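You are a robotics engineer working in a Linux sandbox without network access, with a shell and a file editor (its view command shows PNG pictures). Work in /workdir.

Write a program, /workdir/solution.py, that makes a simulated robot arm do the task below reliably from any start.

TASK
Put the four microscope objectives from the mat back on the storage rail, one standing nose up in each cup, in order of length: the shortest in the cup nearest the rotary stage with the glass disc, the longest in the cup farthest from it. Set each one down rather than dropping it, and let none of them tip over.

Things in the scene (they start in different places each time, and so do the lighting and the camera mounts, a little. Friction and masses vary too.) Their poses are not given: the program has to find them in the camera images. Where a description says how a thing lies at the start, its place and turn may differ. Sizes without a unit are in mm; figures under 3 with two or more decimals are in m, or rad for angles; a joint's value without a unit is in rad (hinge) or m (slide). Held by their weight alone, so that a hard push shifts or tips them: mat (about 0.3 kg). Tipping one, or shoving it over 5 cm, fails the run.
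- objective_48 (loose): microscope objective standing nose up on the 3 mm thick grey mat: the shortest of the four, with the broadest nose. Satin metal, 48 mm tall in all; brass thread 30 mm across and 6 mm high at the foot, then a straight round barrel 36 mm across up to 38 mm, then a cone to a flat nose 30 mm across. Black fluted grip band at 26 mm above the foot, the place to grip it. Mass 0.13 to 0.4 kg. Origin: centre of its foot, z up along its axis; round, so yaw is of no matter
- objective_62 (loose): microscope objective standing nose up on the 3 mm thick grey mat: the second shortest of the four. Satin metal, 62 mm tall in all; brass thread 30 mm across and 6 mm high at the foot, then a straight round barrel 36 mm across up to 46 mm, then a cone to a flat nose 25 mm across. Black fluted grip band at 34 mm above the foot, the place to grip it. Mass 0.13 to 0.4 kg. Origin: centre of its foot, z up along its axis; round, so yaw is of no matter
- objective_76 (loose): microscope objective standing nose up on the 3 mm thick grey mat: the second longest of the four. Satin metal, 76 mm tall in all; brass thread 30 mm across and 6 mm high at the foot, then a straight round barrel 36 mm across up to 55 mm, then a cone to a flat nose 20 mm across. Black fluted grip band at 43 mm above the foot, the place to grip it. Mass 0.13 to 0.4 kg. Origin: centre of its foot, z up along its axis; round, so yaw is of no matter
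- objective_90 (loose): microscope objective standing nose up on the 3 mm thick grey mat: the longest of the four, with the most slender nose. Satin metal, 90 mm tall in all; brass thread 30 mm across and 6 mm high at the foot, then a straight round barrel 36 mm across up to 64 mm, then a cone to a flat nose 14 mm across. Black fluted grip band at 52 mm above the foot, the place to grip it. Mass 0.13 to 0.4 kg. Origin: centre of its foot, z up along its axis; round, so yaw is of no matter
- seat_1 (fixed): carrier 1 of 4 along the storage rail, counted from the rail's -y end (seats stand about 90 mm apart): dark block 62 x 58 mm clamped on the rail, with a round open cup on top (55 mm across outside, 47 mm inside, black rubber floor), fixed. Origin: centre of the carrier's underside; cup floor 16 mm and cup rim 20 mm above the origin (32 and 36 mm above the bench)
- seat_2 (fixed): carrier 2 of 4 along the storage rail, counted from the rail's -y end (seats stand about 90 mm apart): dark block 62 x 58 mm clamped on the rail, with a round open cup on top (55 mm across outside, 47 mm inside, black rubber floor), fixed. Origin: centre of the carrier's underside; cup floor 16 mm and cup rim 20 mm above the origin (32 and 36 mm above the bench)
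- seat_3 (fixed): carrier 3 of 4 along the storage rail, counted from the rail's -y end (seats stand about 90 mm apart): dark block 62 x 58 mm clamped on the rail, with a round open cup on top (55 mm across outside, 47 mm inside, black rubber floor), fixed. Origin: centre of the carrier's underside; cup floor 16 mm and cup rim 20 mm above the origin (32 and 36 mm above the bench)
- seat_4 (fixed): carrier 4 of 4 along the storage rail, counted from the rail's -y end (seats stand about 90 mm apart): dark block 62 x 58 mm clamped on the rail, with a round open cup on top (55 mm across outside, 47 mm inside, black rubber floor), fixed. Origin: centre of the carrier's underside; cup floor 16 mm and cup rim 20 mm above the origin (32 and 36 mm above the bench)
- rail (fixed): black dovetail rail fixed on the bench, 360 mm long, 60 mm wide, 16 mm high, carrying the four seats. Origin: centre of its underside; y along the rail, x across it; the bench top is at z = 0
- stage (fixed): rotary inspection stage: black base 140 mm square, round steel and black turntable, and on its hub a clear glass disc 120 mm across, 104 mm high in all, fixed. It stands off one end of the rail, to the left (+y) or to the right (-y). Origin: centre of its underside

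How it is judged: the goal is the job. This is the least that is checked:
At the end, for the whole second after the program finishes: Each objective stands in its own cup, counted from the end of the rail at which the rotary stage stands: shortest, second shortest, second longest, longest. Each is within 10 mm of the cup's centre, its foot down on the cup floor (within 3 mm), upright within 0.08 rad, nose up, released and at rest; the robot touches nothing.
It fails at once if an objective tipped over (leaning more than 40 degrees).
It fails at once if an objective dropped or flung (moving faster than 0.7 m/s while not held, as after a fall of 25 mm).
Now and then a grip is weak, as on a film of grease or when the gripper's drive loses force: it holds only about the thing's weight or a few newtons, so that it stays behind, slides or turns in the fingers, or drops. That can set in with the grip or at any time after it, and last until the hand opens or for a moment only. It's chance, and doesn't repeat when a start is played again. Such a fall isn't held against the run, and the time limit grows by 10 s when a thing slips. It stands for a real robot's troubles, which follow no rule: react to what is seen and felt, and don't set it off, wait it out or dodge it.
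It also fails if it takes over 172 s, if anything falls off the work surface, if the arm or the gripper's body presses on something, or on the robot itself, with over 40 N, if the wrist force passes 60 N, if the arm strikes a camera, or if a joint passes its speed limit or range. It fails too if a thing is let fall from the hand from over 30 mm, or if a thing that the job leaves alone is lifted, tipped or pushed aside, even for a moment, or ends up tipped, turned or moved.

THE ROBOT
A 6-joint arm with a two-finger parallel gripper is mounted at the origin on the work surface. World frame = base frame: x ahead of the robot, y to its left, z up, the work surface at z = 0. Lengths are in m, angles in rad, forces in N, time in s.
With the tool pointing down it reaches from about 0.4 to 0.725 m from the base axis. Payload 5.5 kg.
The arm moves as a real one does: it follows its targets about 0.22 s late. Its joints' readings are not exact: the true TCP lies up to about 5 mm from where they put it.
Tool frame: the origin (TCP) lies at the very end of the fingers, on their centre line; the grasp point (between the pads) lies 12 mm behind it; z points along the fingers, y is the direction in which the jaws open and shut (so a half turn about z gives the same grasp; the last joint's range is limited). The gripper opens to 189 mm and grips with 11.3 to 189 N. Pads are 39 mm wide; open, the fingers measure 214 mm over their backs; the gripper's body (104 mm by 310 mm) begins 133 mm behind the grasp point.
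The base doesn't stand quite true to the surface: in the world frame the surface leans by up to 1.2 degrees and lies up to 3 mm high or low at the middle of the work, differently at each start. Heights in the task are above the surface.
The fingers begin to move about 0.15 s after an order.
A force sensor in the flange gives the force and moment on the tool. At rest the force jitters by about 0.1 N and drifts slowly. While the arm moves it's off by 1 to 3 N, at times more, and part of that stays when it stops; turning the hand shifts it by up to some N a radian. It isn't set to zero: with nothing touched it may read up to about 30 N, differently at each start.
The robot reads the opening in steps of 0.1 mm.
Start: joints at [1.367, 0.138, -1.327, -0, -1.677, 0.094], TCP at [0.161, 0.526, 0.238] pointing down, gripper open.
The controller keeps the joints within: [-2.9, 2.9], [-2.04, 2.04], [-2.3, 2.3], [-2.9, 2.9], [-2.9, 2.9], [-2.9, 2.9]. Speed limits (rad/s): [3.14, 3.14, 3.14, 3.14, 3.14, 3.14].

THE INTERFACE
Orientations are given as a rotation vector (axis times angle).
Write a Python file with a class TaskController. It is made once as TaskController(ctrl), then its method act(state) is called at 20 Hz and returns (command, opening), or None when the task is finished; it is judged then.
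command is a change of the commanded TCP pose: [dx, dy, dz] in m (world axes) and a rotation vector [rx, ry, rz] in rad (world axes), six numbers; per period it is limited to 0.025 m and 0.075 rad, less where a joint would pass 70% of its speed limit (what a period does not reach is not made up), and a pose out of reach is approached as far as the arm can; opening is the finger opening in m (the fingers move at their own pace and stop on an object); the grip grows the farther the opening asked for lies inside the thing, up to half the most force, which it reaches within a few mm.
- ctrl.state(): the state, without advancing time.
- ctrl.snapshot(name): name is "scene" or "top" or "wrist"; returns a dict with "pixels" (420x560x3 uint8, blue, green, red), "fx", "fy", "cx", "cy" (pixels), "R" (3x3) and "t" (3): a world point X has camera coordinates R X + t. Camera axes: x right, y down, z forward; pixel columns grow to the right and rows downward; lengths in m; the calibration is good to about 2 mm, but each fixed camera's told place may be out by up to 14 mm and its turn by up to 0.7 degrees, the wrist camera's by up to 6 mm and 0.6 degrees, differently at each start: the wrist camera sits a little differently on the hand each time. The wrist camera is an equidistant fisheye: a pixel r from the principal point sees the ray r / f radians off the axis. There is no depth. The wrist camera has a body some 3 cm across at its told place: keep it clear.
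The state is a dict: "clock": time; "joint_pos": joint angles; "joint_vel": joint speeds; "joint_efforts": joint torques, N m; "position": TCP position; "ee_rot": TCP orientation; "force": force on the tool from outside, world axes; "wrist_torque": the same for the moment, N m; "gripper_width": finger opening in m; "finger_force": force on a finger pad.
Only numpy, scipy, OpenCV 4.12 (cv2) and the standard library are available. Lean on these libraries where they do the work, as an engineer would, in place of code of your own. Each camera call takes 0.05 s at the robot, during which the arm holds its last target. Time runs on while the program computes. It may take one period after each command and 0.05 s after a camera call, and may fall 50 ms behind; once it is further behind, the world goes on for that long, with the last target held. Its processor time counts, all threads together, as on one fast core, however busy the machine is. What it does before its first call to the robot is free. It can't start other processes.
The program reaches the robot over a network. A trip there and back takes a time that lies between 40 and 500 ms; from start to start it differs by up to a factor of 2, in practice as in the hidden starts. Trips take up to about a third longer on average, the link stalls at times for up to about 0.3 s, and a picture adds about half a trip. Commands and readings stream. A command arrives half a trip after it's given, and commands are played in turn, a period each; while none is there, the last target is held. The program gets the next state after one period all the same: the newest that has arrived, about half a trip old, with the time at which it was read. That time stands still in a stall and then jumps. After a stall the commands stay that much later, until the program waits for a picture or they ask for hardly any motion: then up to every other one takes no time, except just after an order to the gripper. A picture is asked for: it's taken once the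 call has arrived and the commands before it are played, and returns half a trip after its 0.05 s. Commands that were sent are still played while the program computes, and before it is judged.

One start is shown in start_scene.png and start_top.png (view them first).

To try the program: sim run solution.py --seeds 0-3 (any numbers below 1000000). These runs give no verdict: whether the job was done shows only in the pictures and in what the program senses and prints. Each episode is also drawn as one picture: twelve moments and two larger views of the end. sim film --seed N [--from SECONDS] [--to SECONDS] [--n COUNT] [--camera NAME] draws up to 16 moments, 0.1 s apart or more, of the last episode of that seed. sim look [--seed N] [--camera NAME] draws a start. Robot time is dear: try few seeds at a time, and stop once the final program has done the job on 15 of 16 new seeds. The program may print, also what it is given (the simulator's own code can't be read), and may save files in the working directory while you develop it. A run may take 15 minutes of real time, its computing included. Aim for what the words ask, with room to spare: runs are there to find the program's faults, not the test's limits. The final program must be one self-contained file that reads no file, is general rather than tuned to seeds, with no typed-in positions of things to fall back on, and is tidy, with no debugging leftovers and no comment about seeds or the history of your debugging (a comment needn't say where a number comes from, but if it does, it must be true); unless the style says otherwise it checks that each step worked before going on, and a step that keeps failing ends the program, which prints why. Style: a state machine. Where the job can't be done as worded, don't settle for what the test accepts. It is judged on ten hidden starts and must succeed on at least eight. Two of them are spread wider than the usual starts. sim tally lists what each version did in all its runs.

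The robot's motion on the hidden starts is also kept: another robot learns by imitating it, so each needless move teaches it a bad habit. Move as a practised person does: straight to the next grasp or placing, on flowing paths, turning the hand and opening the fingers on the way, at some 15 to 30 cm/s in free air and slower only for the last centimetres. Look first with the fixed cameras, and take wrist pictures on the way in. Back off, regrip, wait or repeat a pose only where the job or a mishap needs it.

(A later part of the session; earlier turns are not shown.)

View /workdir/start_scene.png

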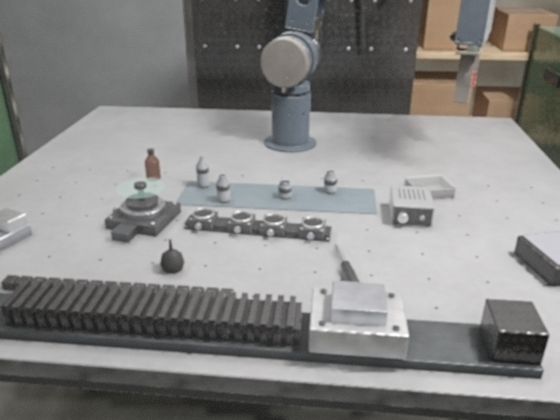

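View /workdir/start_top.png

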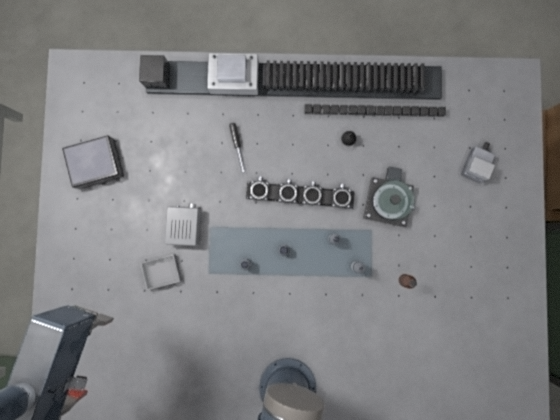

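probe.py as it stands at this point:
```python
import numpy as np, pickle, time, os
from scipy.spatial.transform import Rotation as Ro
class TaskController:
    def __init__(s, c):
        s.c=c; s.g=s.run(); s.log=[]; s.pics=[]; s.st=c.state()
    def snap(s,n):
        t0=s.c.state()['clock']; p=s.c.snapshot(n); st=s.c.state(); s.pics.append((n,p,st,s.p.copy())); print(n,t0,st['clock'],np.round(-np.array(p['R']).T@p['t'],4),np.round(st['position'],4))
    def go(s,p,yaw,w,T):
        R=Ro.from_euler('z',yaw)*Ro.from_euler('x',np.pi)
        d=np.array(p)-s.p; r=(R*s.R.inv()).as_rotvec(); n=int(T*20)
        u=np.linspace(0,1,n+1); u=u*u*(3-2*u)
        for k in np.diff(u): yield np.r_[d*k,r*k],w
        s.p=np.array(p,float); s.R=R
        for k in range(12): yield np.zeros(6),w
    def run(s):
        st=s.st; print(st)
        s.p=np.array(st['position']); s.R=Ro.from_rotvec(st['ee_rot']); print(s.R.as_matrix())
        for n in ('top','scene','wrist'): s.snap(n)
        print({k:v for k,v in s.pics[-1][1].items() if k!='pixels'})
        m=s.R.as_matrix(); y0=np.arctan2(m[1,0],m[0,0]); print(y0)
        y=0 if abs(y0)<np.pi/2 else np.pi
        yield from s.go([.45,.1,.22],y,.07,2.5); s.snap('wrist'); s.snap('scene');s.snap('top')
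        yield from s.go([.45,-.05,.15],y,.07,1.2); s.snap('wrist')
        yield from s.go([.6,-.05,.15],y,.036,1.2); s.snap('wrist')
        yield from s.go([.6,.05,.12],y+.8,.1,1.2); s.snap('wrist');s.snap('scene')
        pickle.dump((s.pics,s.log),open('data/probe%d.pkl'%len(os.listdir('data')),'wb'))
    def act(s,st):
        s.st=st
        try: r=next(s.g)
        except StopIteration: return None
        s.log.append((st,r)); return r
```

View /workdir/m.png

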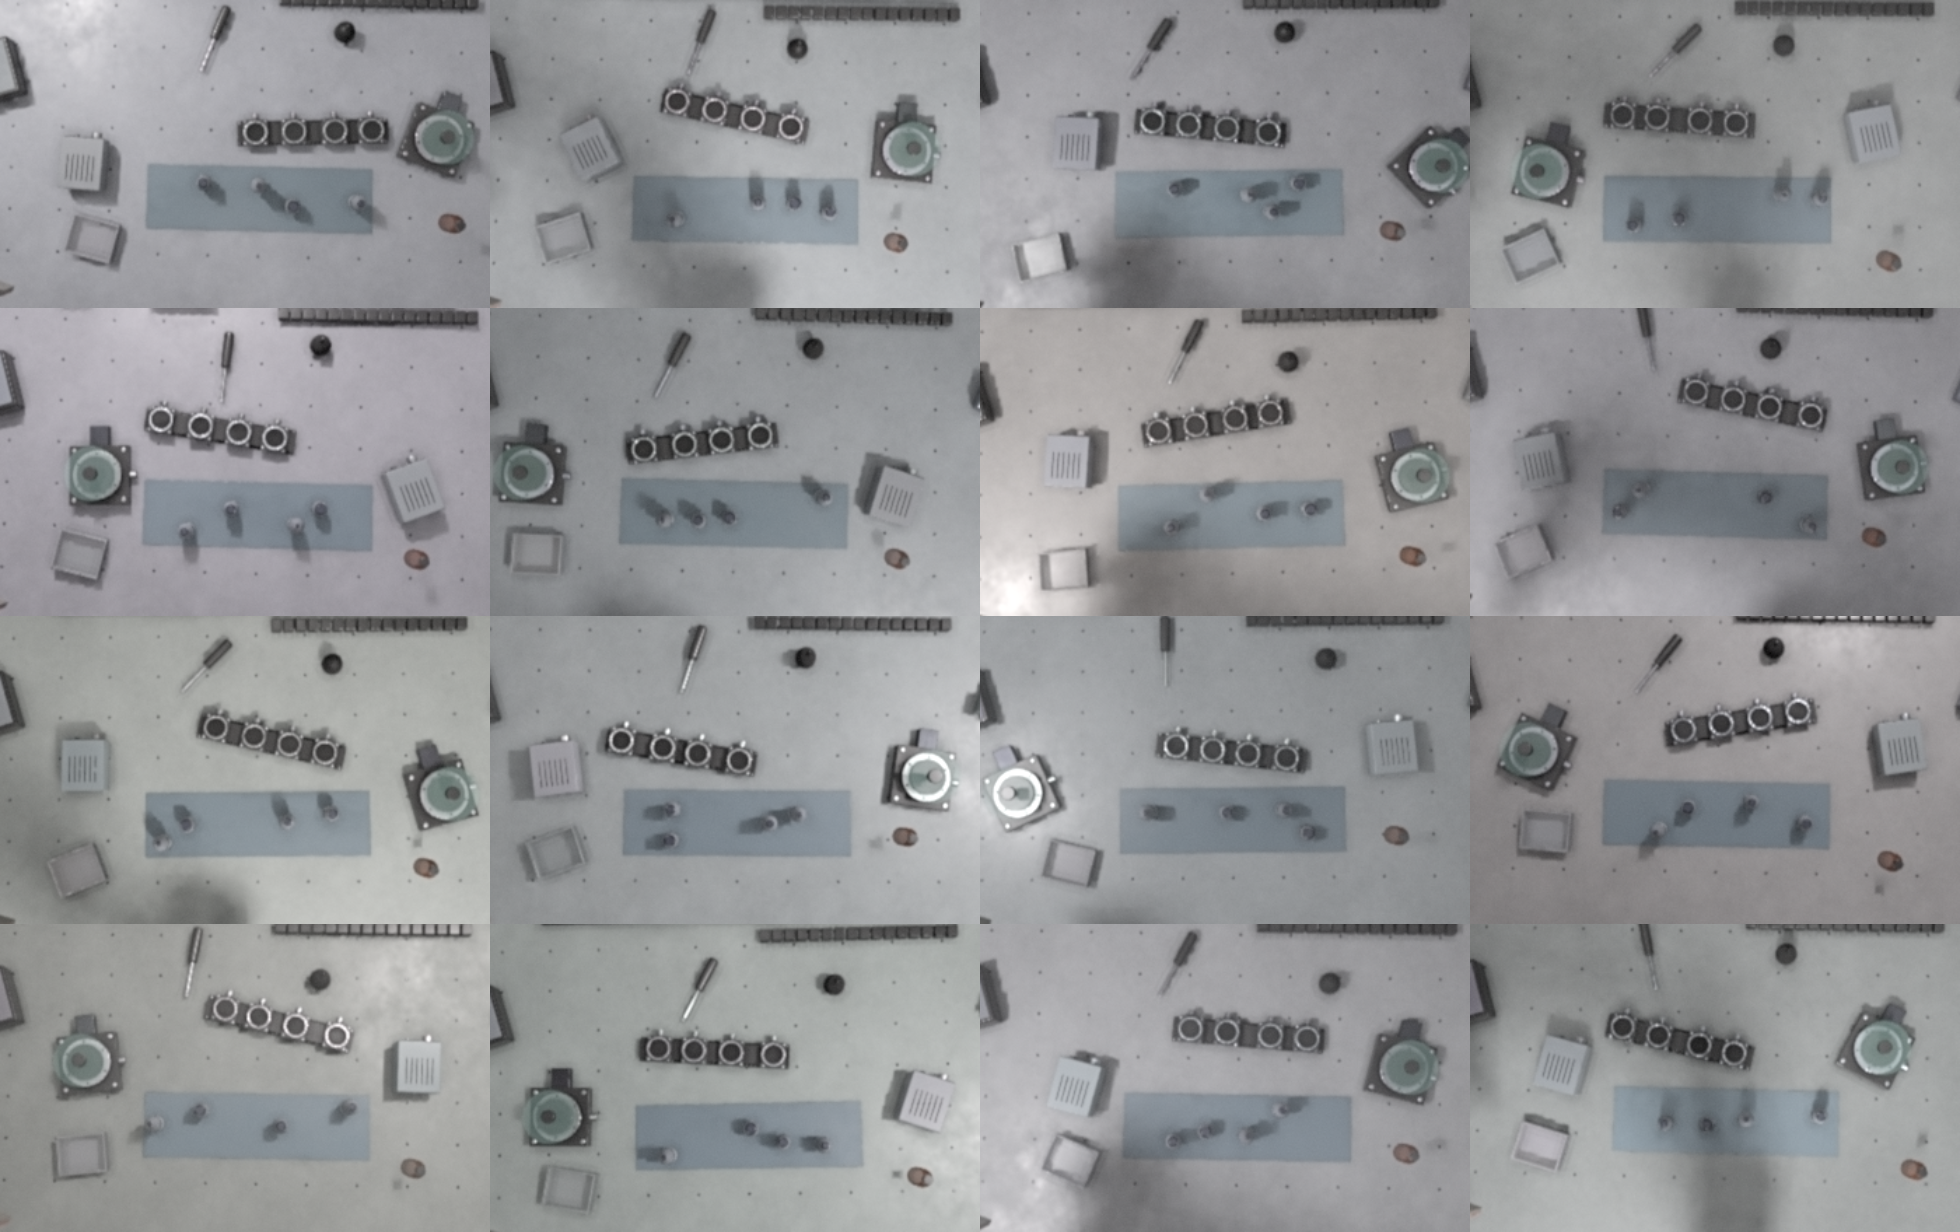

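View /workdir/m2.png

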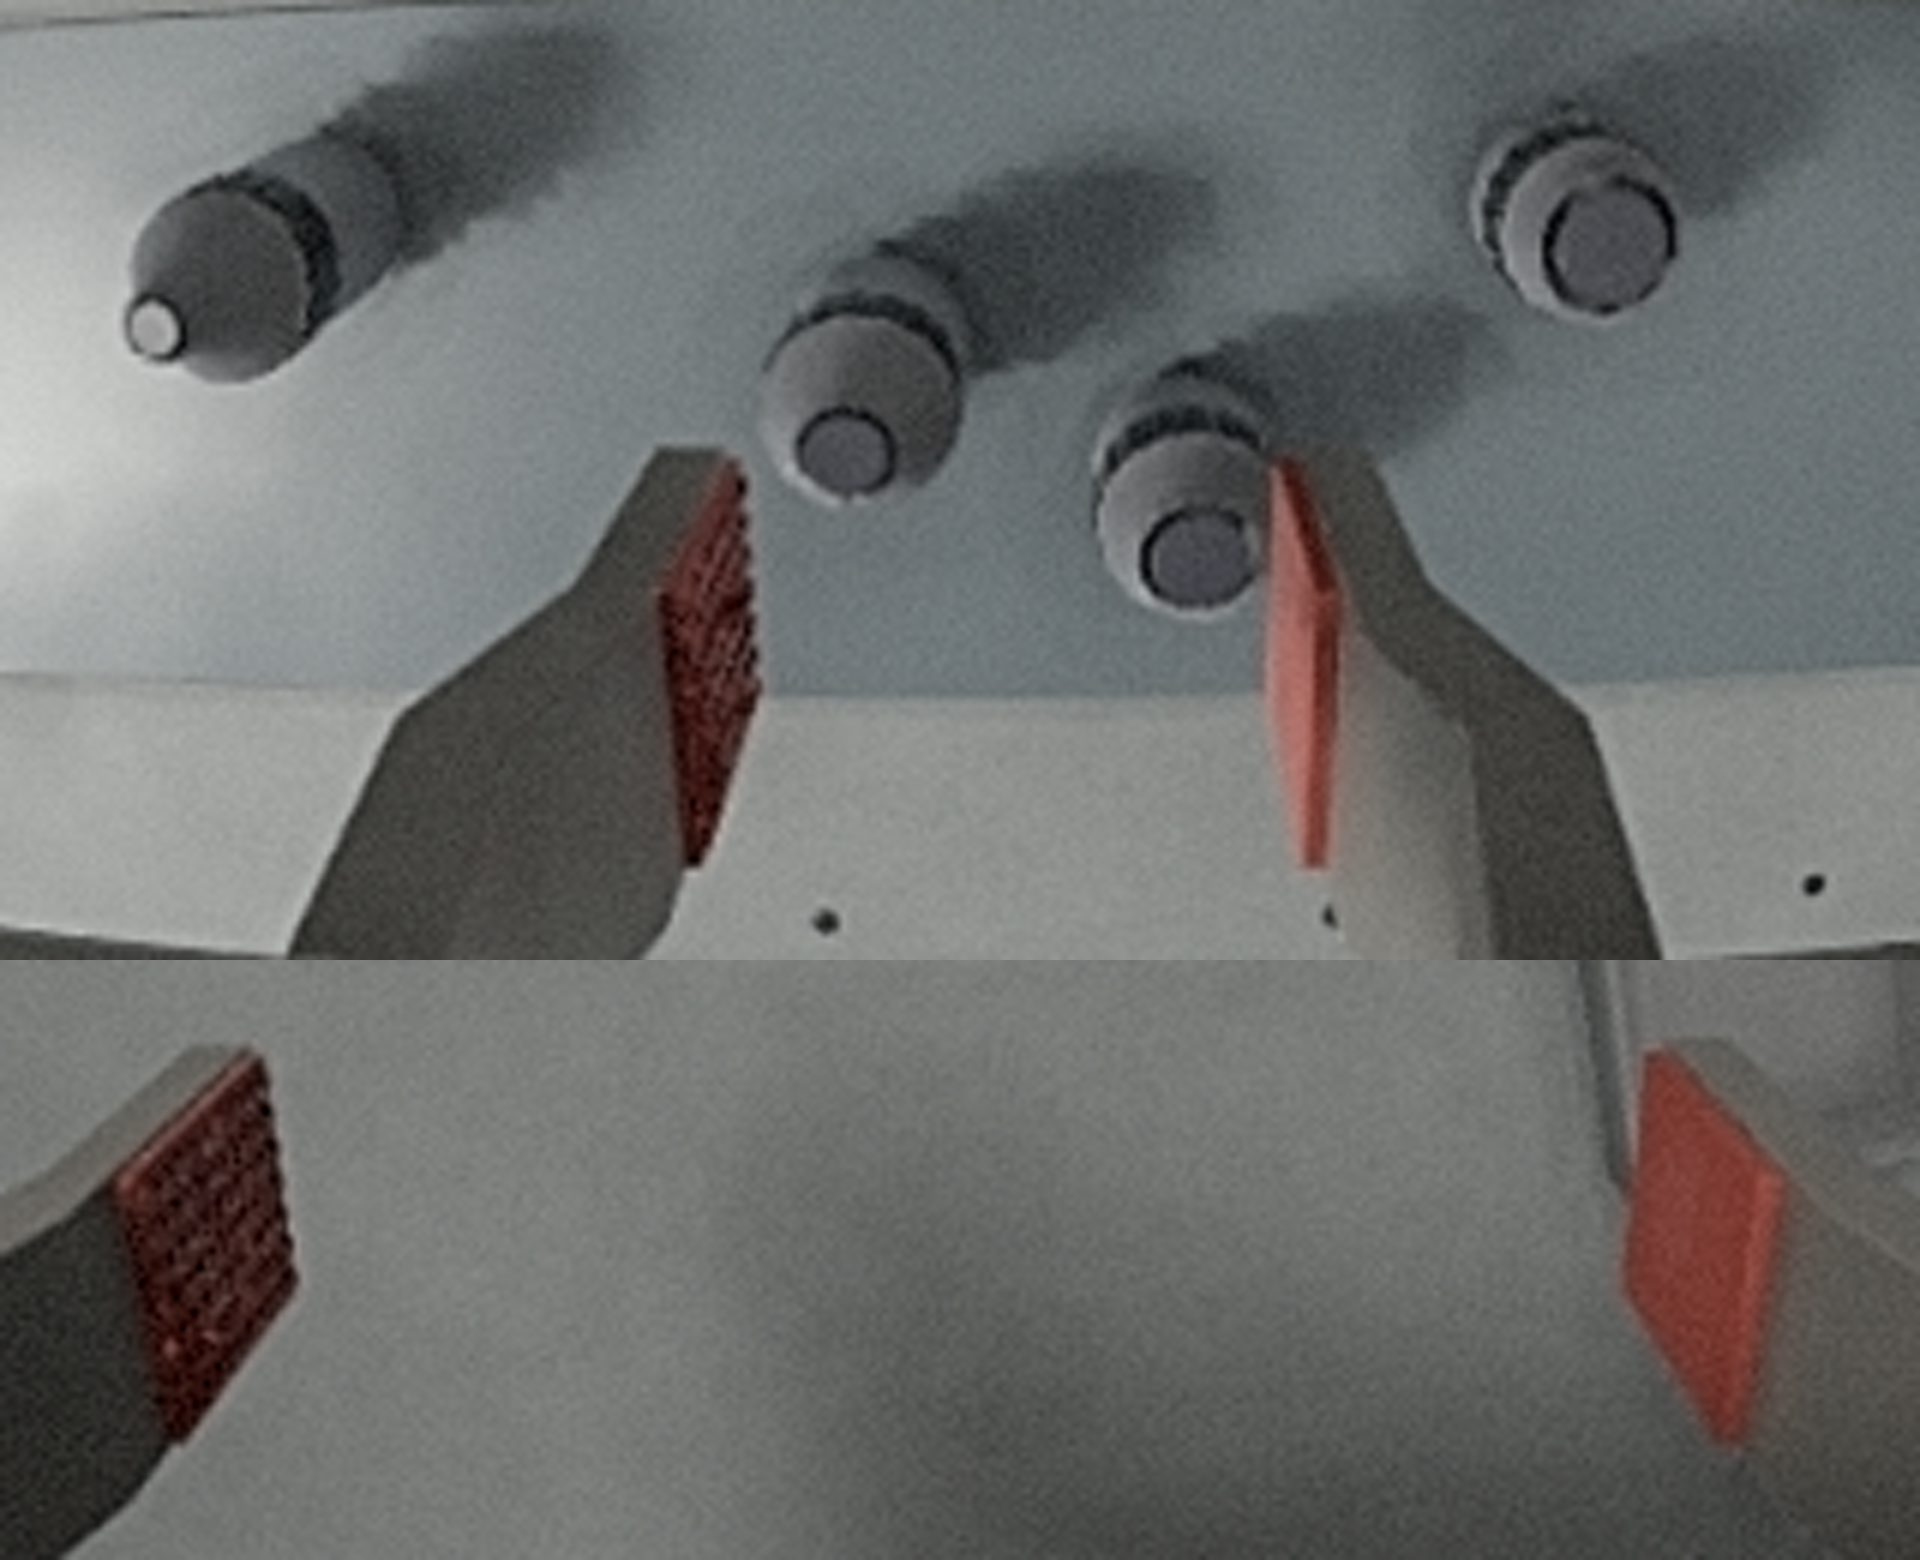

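```bash
cd /workdir; python3 - <<'E'
s=open('probe.py').read()
a=s.index("        st=s.st; print(st)"); b=s.index("        pickle.dump")
s=s[:a]+'''        st=s.st
        s.p=np.array(st['position']); s.R=Ro.from_rotvec(st['ee_rot'])
        for n in ('top','scene','wrist'): s.snap(n)
        yield from s.go([.44,.12,.18],0.3,.064,2.0); s.snap('wrist')
        yield from s.go([.50,-.08,.135],0,.064,1.0); s.snap('wrist')
'''+s[b:]
s=s.replace("print(n,t0,st['clock'],np.round(-np.array(p['R']).T@p['t'],4),np.round(st['position'],4))","print(n,round(st['clock']-t0,2),end='; ')")
open('probe2.py','w').write(s)
E
sim run probe2.py --seeds 10-13; sim run probe2.py --seeds 1-3; ls data
```

```text
seed 10: ran (7.37 s)
  peaks (forces smoothed over 0.04 s; joint_speed as a share of its limit): {'wrist_N': 2.44, 'joint_speed': 0.25}
  printed:
    top 0.24; scene 0.36; wrist 0.31; wrist 0.37; wrist 0.43; 
seed 11: ran (6.71 s)
  peaks (forces smoothed over 0.04 s; joint_speed as a share of its limit): {'wrist_N': 2.37, 'joint_speed': 0.25}
  printed:
    top 0.17; scene 0.23; wrist 0.25; wrist 0.22; wrist 0.25; 
seed 12: ran (6.73 s)
  peaks (forces smoothed over 0.04 s; joint_speed as a share of its limit): {'wrist_N': 2.44, 'joint_speed': 0.25}
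  printed:
    top 0.19; scene 0.24; wrist 0.23; wrist 0.26; wrist 0.26; 
seed 13: ran (6.67 s)
  peaks (forces smoothed over 0.04 s; joint_speed as a share of its limit): {'wrist_N': 2.39, 'joint_speed': 0.25}
  printed:
    top 0.17; scene 0.23; wrist 0.22; wrist 0.24; wrist 0.24; 
seed 10 drawn, picture: /workdir/pics/film_5_10.png
seed 11 drawn, picture: /workdir/pics/film_5_11.png
seed 12 drawn, picture: /workdir/pics/film_5_12.png
seed 13 drawn, picture: /workdir/pics/film_5_13.png
4 run
seed 1: ran (7.35 s)
  peaks (forces smoothed over 0.04 s; joint_speed as a share of its limit): {'wrist_N': 2.44, 'joint_speed': 0.25}
  printed:
    top 0.25; scene 0.36; wrist 0.38; wrist 0.38; wrist 0.38; 
seed 2: ran (6.87 s)
  peaks (forces smoothed over 0.04 s; joint_speed as a share of its limit): {'wrist_N': 2.44, 'joint_speed': 0.25}
  printed:
    top 0.19; scene 0.28; wrist 0.28; wrist 0.27; wrist 0.29; 
seed 3: ran (6.93 s)
  peaks (forces smoothed over 0.04 s; joint_speed as a share of its limit): {'wrist_N': 2.45, 'joint_speed': 0.25}
  printed:
    top 0.19; scene 0.28; wrist 0.28; wrist 0.31; wrist 0.31; 
seed 1 drawn, picture: /workdir/pics/film_8_1.png
seed 2 drawn, picture: /workdir/pics/film_8_2.png
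seed 3 drawn, picture: /workdir/pics/film_8_3.png
3 run
probe0.pkl
probe1.pkl
probe2.pkl
probe3.pkl
probe4.pkl
probe5.pkl
probe6.pkl
probe7.pkl
```

```bash
cd /workdir; python3 -c "
import cv2,numpy as np,pickle
from scipy.spatial.transform import Rotation as Ro
np.set_printoptions(precision=4,suppress=True,linewidth=150)
W=[];S=[]
for i in range(1,8):
  P,L=pickle.load(open(f'data/probe{i}.pkl','rb'))
  W+= [P[3][1]['pixels'][:360],P[4][1]['pixels'][:360]]
  S.append(cv2.resize(P[1][1]['pixels'][140:270,100:470],None,fx=2.6,fy=2.6,interpolation=cv2.INTER_CUBIC))
  n,p,st,_=P[2];R=Ro.from_rotvec(st['ee_rot']).as_matrix()
  print(p['fx'],p['cx'],p['cy'],R.T@(-p['R'].T@p['t']-st['position']),Ro.from_matrix(R.T@p['R'].T).as_rotvec(), [-q[1]['R'].T@q[1]['t'] for q in P[:2]])
W+=[W[0]*0]*2;S.append(S[0]*0)
cv2.imwrite('m.png',np.vstack([np.hstack(W[k*4:k*4+4]) for k in range(4)]))
cv2.imwrite('m2.png',np.vstack([np.hstack(S[k*2:k*2+2]) for k in range(4)]))
"
```

View /workdir/m.png

View /workdir/m2.png

```text
325.19226210127806 271.38835793032325 214.7461122602896 [ 0.1002  0.0138 -0.2451] [-0.2168 -0.2149  1.5598] [array([0.4576, 0.0346, 1.2996]), array([1.7681, 0.1611, 0.6934])]
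325.19226210127806 271.38835793032325 214.7461122602896 [ 0.1002  0.0138 -0.245 ] [-0.2168 -0.2149  1.5598] [array([0.5088, 0.0073, 1.3197]), array([1.8002, 0.1458, 0.661 ])]
325.19226210127806 271.38835793032325 214.7461122602896 [ 0.1002  0.0138 -0.245 ] [-0.2168 -0.2149  1.5598] [array([0.4517, 0.0148, 1.3161]), array([1.7601, 0.1651, 0.6742])]
325.19226210127806 271.38835793032325 214.7461122602896 [ 0.1002  0.0138 -0.2451] [-0.2167 -0.2149  1.5598] [array([ 0.5146, -0.01  ,  1.3196]), array([1.7842, 0.1493, 0.6574])]
325.19226210127806 271.38835793032325 214.7461122602896 [ 0.1002  0.0138 -0.2451] [-0.2167 -0.2149  1.5598] [array([0.4595, 0.0064, 1.3153]), array([1.7771, 0.1372, 0.6921])]
325.19226210127806 271.38835793032325 214.7461122602896 [ 0.1002  0.0138 -0.245 ] [-0.2167 -0.2149  1.5598] [array([0.4689, 0.0119, 1.3192]), array([1.7865, 0.1455, 0.6731])]
325.19226210127806 271.38835793032325 214.7461122602896 [ 0.1002  0.0138 -0.2451] [-0.2168 -0.2149  1.5598] [array([0.4768, 0.0186, 1.307 ]), array([1.7888, 0.1238, 0.6228])]
```

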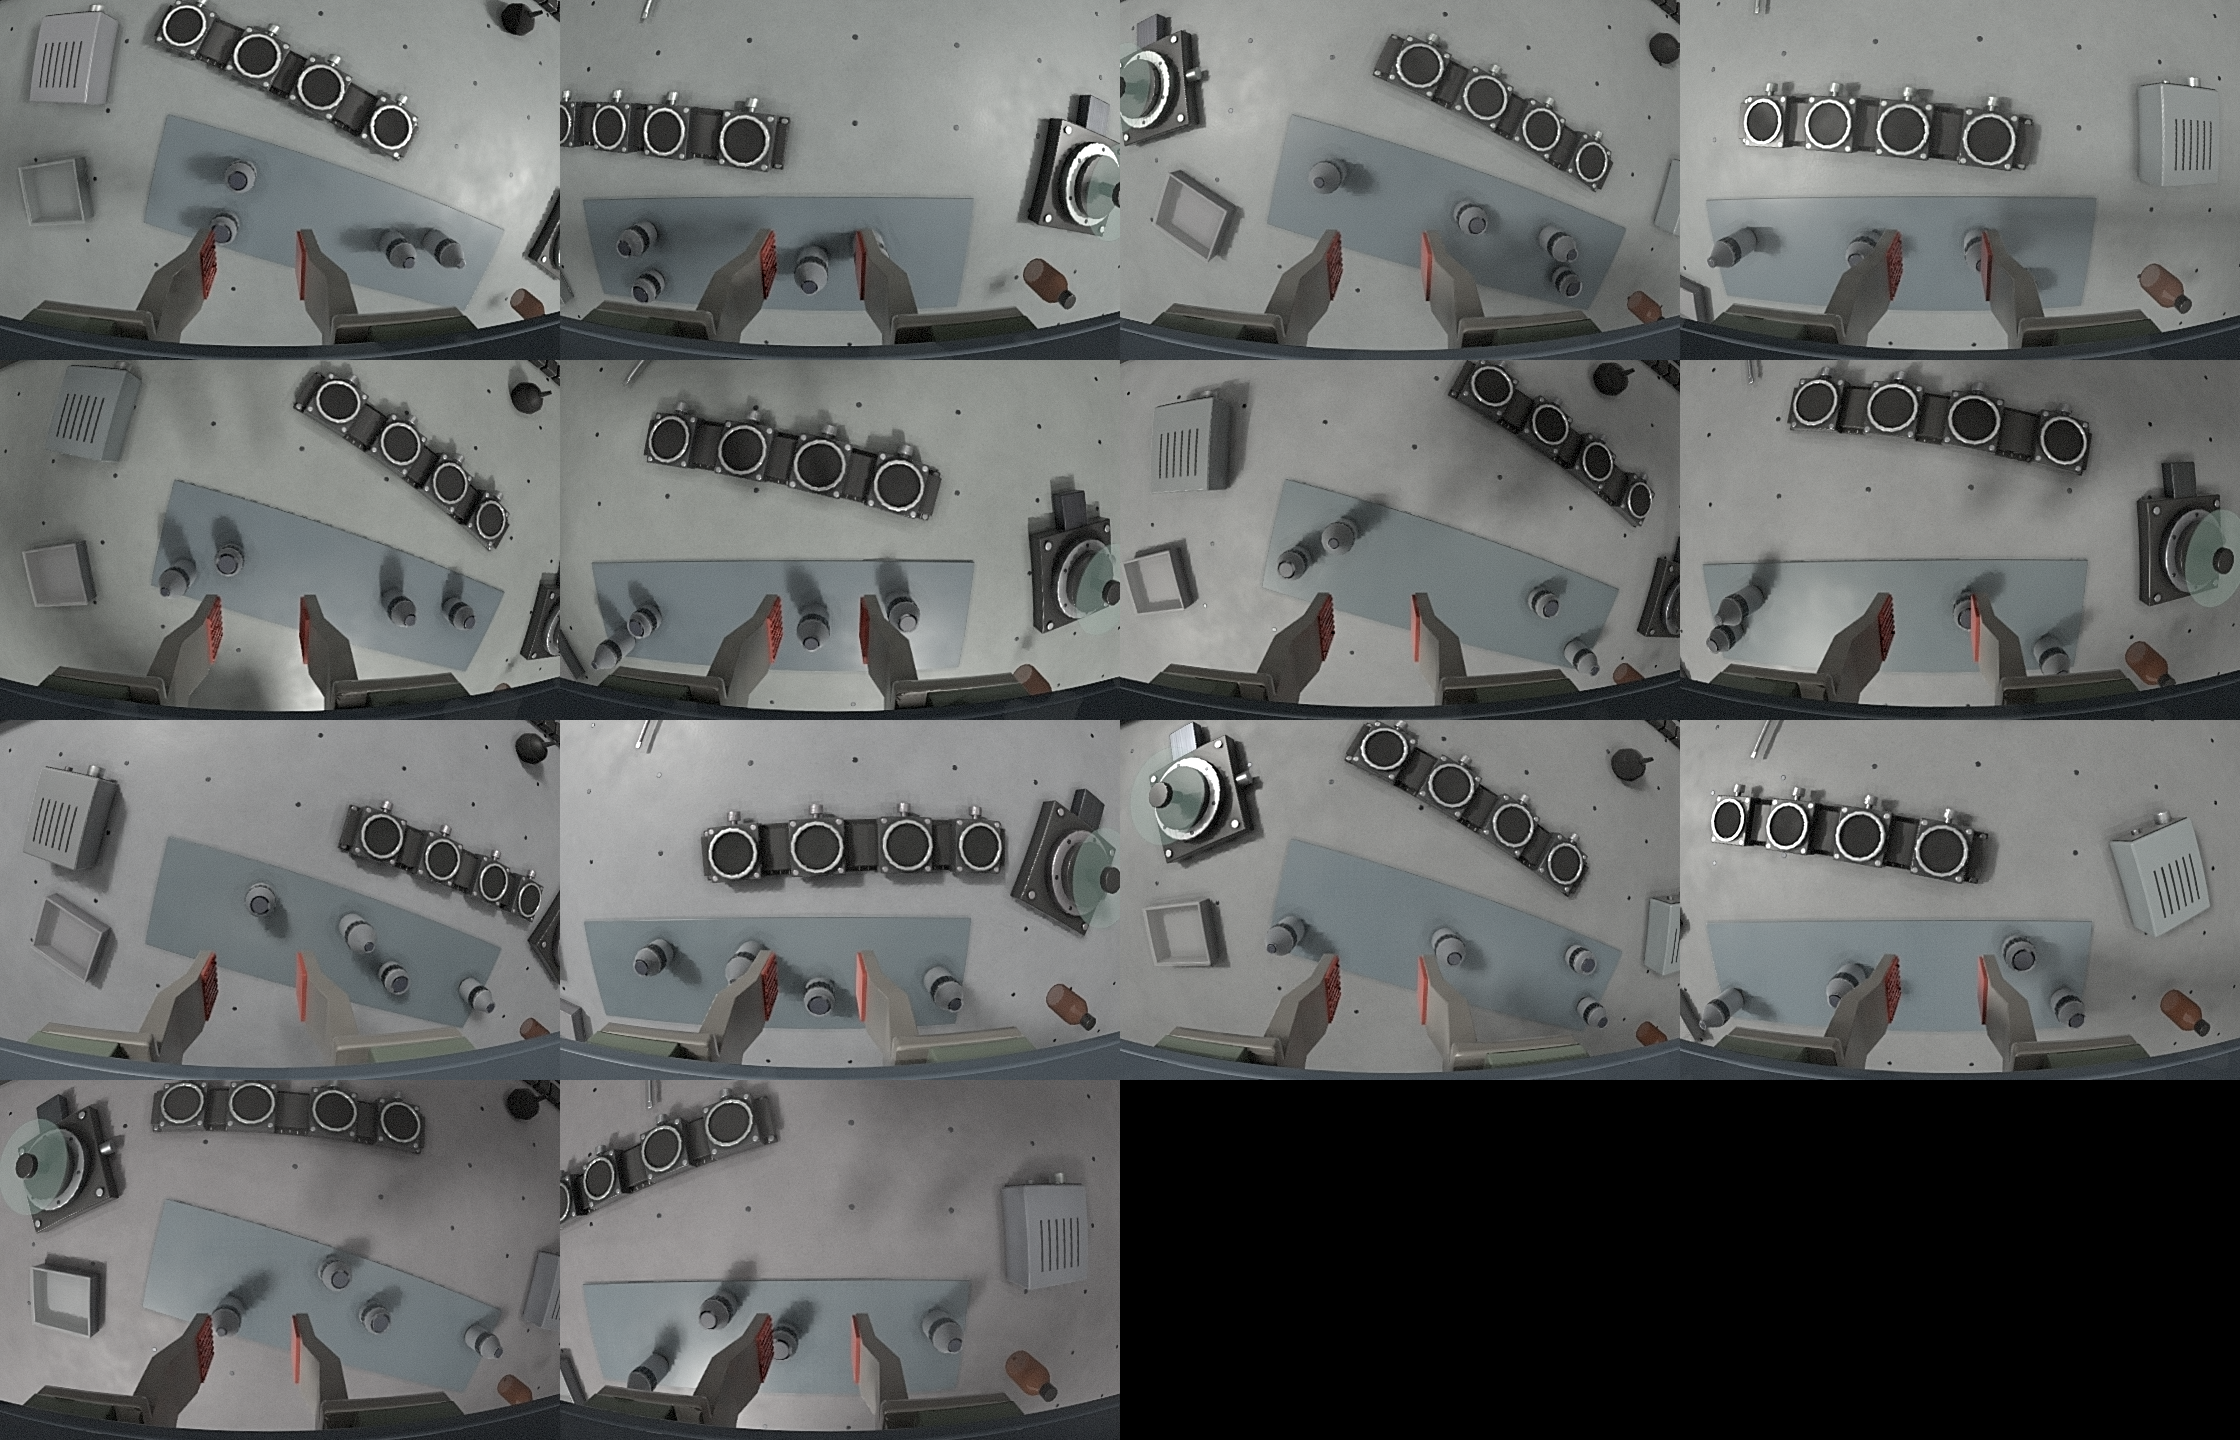

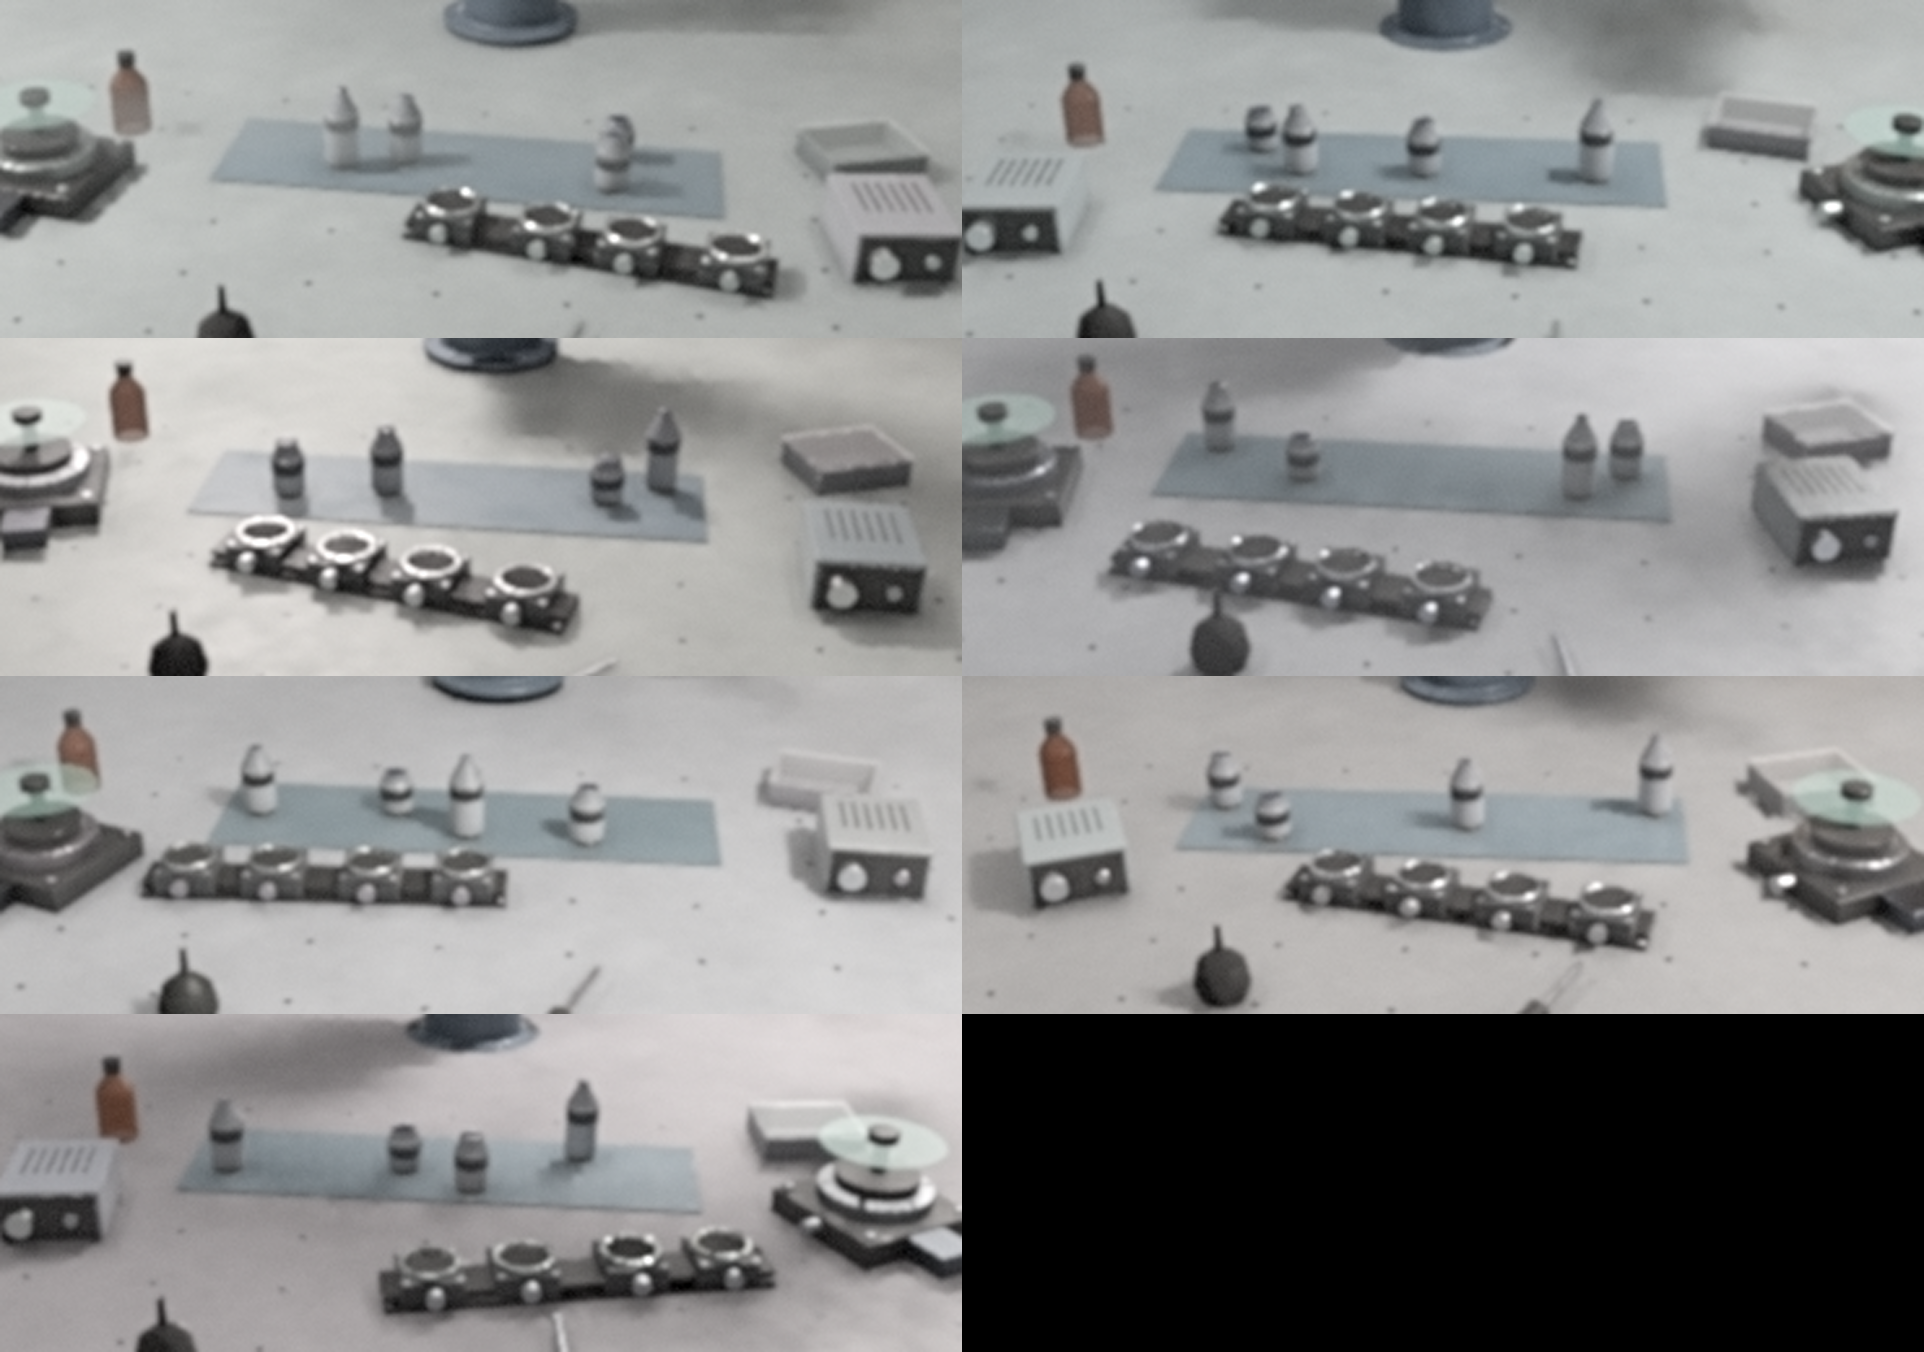

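```bash
cd /workdir; cat > padfit.py <<'E'
import cv2,numpy as np,pickle,itertools
from scipy.spatial.transform import Rotation as Ro
from scipy.optimize import least_squares
np.set_printoptions(precision=2,suppress=True,linewidth=150)
D=[];T=[]
for i in range(8):
  P,L=pickle.load(open(f'data/probe{i}.pkl','rb'))
  if i==0:
    n,p,st,_=P[2];R=Ro.from_rotvec(st['ee_rot']).as_matrix()
    c0=R.T@(-p['R'].T@p['t']-st['position']); R0=R.T@p['R'].T; f,cx,cy=p['fx'],p['cx'],p['cy']
  obs=[]
  for n,p,st,_ in P:
    if n!='wrist':continue
    im=cv2.GaussianBlur(p['pixels'].astype(np.float32),(0,0),0.6)
    red=(im[...,2]-im[...,1])/(im[...,2]+im[...,1]+10)
    red=cv2.resize(red,None,fx=3,fy=3,interpolation=cv2.INTER_LINEAR)
    m=cv2.morphologyEx((red>0.19).astype(np.uint8),cv2.MORPH_CLOSE,np.ones((7,7)))
    cs,_=cv2.findContours(m,cv2.RETR_EXTERNAL,cv2.CHAIN_APPROX_NONE)
    for sg in(-1,1):
      w=st['gripper_width']
      X=(np.array([0,sg*w/2,-.02])-c0)@R0; r=np.hypot(*X[:2]); uv=X[:2]/r*np.arctan2(r,X[2])*f+[cx,cy]
      c=min([c for c in cs if len(c)>200],key=lambda c:np.linalg.norm(c[:,0].mean(0)/3-uv))
      pts=(c[::8,0]+.5)/3-.5; obs.append((w,sg,pts))
      if len(obs)<=4: T.append(cv2.resize(np.clip(red[int(uv[1]*3)-130:int(uv[1]*3)+130,int(uv[0]*3)-90:int(uv[0]*3)+90]*500,0,255).astype(np.uint8),None,fx=1,fy=1))
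  D.append(obs)
cv2.imwrite('m.png',np.vstack([np.hstack(T[k*8:k*8+8]) for k in range(4)]))
def res(obs,g,d,r):
  out=[]
  Rc=R0@Ro.from_rotvec(r).as_matrix()
  for w,sg,pts in obs:
    C=np.array([[x,sg*(w/2+y),z] for x in(-g[0],g[0]) for y in(g[4],g[1]) for z in(g[2],g[3])])
    X=(C-c0-d)@Rc; H=cv2.convexHull((X[:,:2]/X[:,2:]).astype(np.float32),returnPoints=False)[:,0]; H=(X[:,:2]/X[:,2:])[H]*f
    q=(pts-[cx,cy])/f; a=np.linalg.norm(q,axis=1,keepdims=True); q=q/a*np.tan(a)*f
    e=np.roll(H,-1,0)-H; n=np.c_[e[:,1],-e[:,0]]; n/=np.linalg.norm(n,axis=1,keepdims=True)
    out.append((q@n.T-(H*n).sum(1)).max(1))
  return np.concatenate(out)
def F(x):
  g=x[:5]*1e-3;o=[]
  for i,obs in enumerate(D):
    v=x[5+6*i:11+6*i]; o+= [res(obs,g,v[:3]*1e-3,np.radians(v[3:])),v[:3]/3*1.5,v[3:]/.3*1.5]
  return np.concatenate(o)
s=least_squares(F,np.r_[19.5,3,-40,0,0,np.zeros(48)],loss='soft_l1')
print(s.x[:5],np.std(s.fun));print(s.x[5:].reshape(-1,6))
E
python3 padfit.py
```

View /workdir/m.png

```text
[ 18.07   1.97 -49.72  -2.36   2.17] 1.3920545368738375
[[ 3.44 -6.53  0.88  0.01  0.72  0.17]
 [-2.28 -1.3   2.7  -0.05 -0.1  -0.14]
 [-0.44 -6.15  0.88 -0.    0.11 -0.12]
 [ 4.82 -4.65 -3.38  0.04 -0.06 -0.2 ]
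 [ 2.63  1.63 -3.8  -0.03  0.07  0.23]
 [-0.47 -2.86  1.59  0.04  0.12 -0.08]
 [ 3.41  0.37 -0.34  0.05 -1.03 -0.27]
 [ 2.63  1.37 -0.68  0.04  0.09 -0.27]]
```

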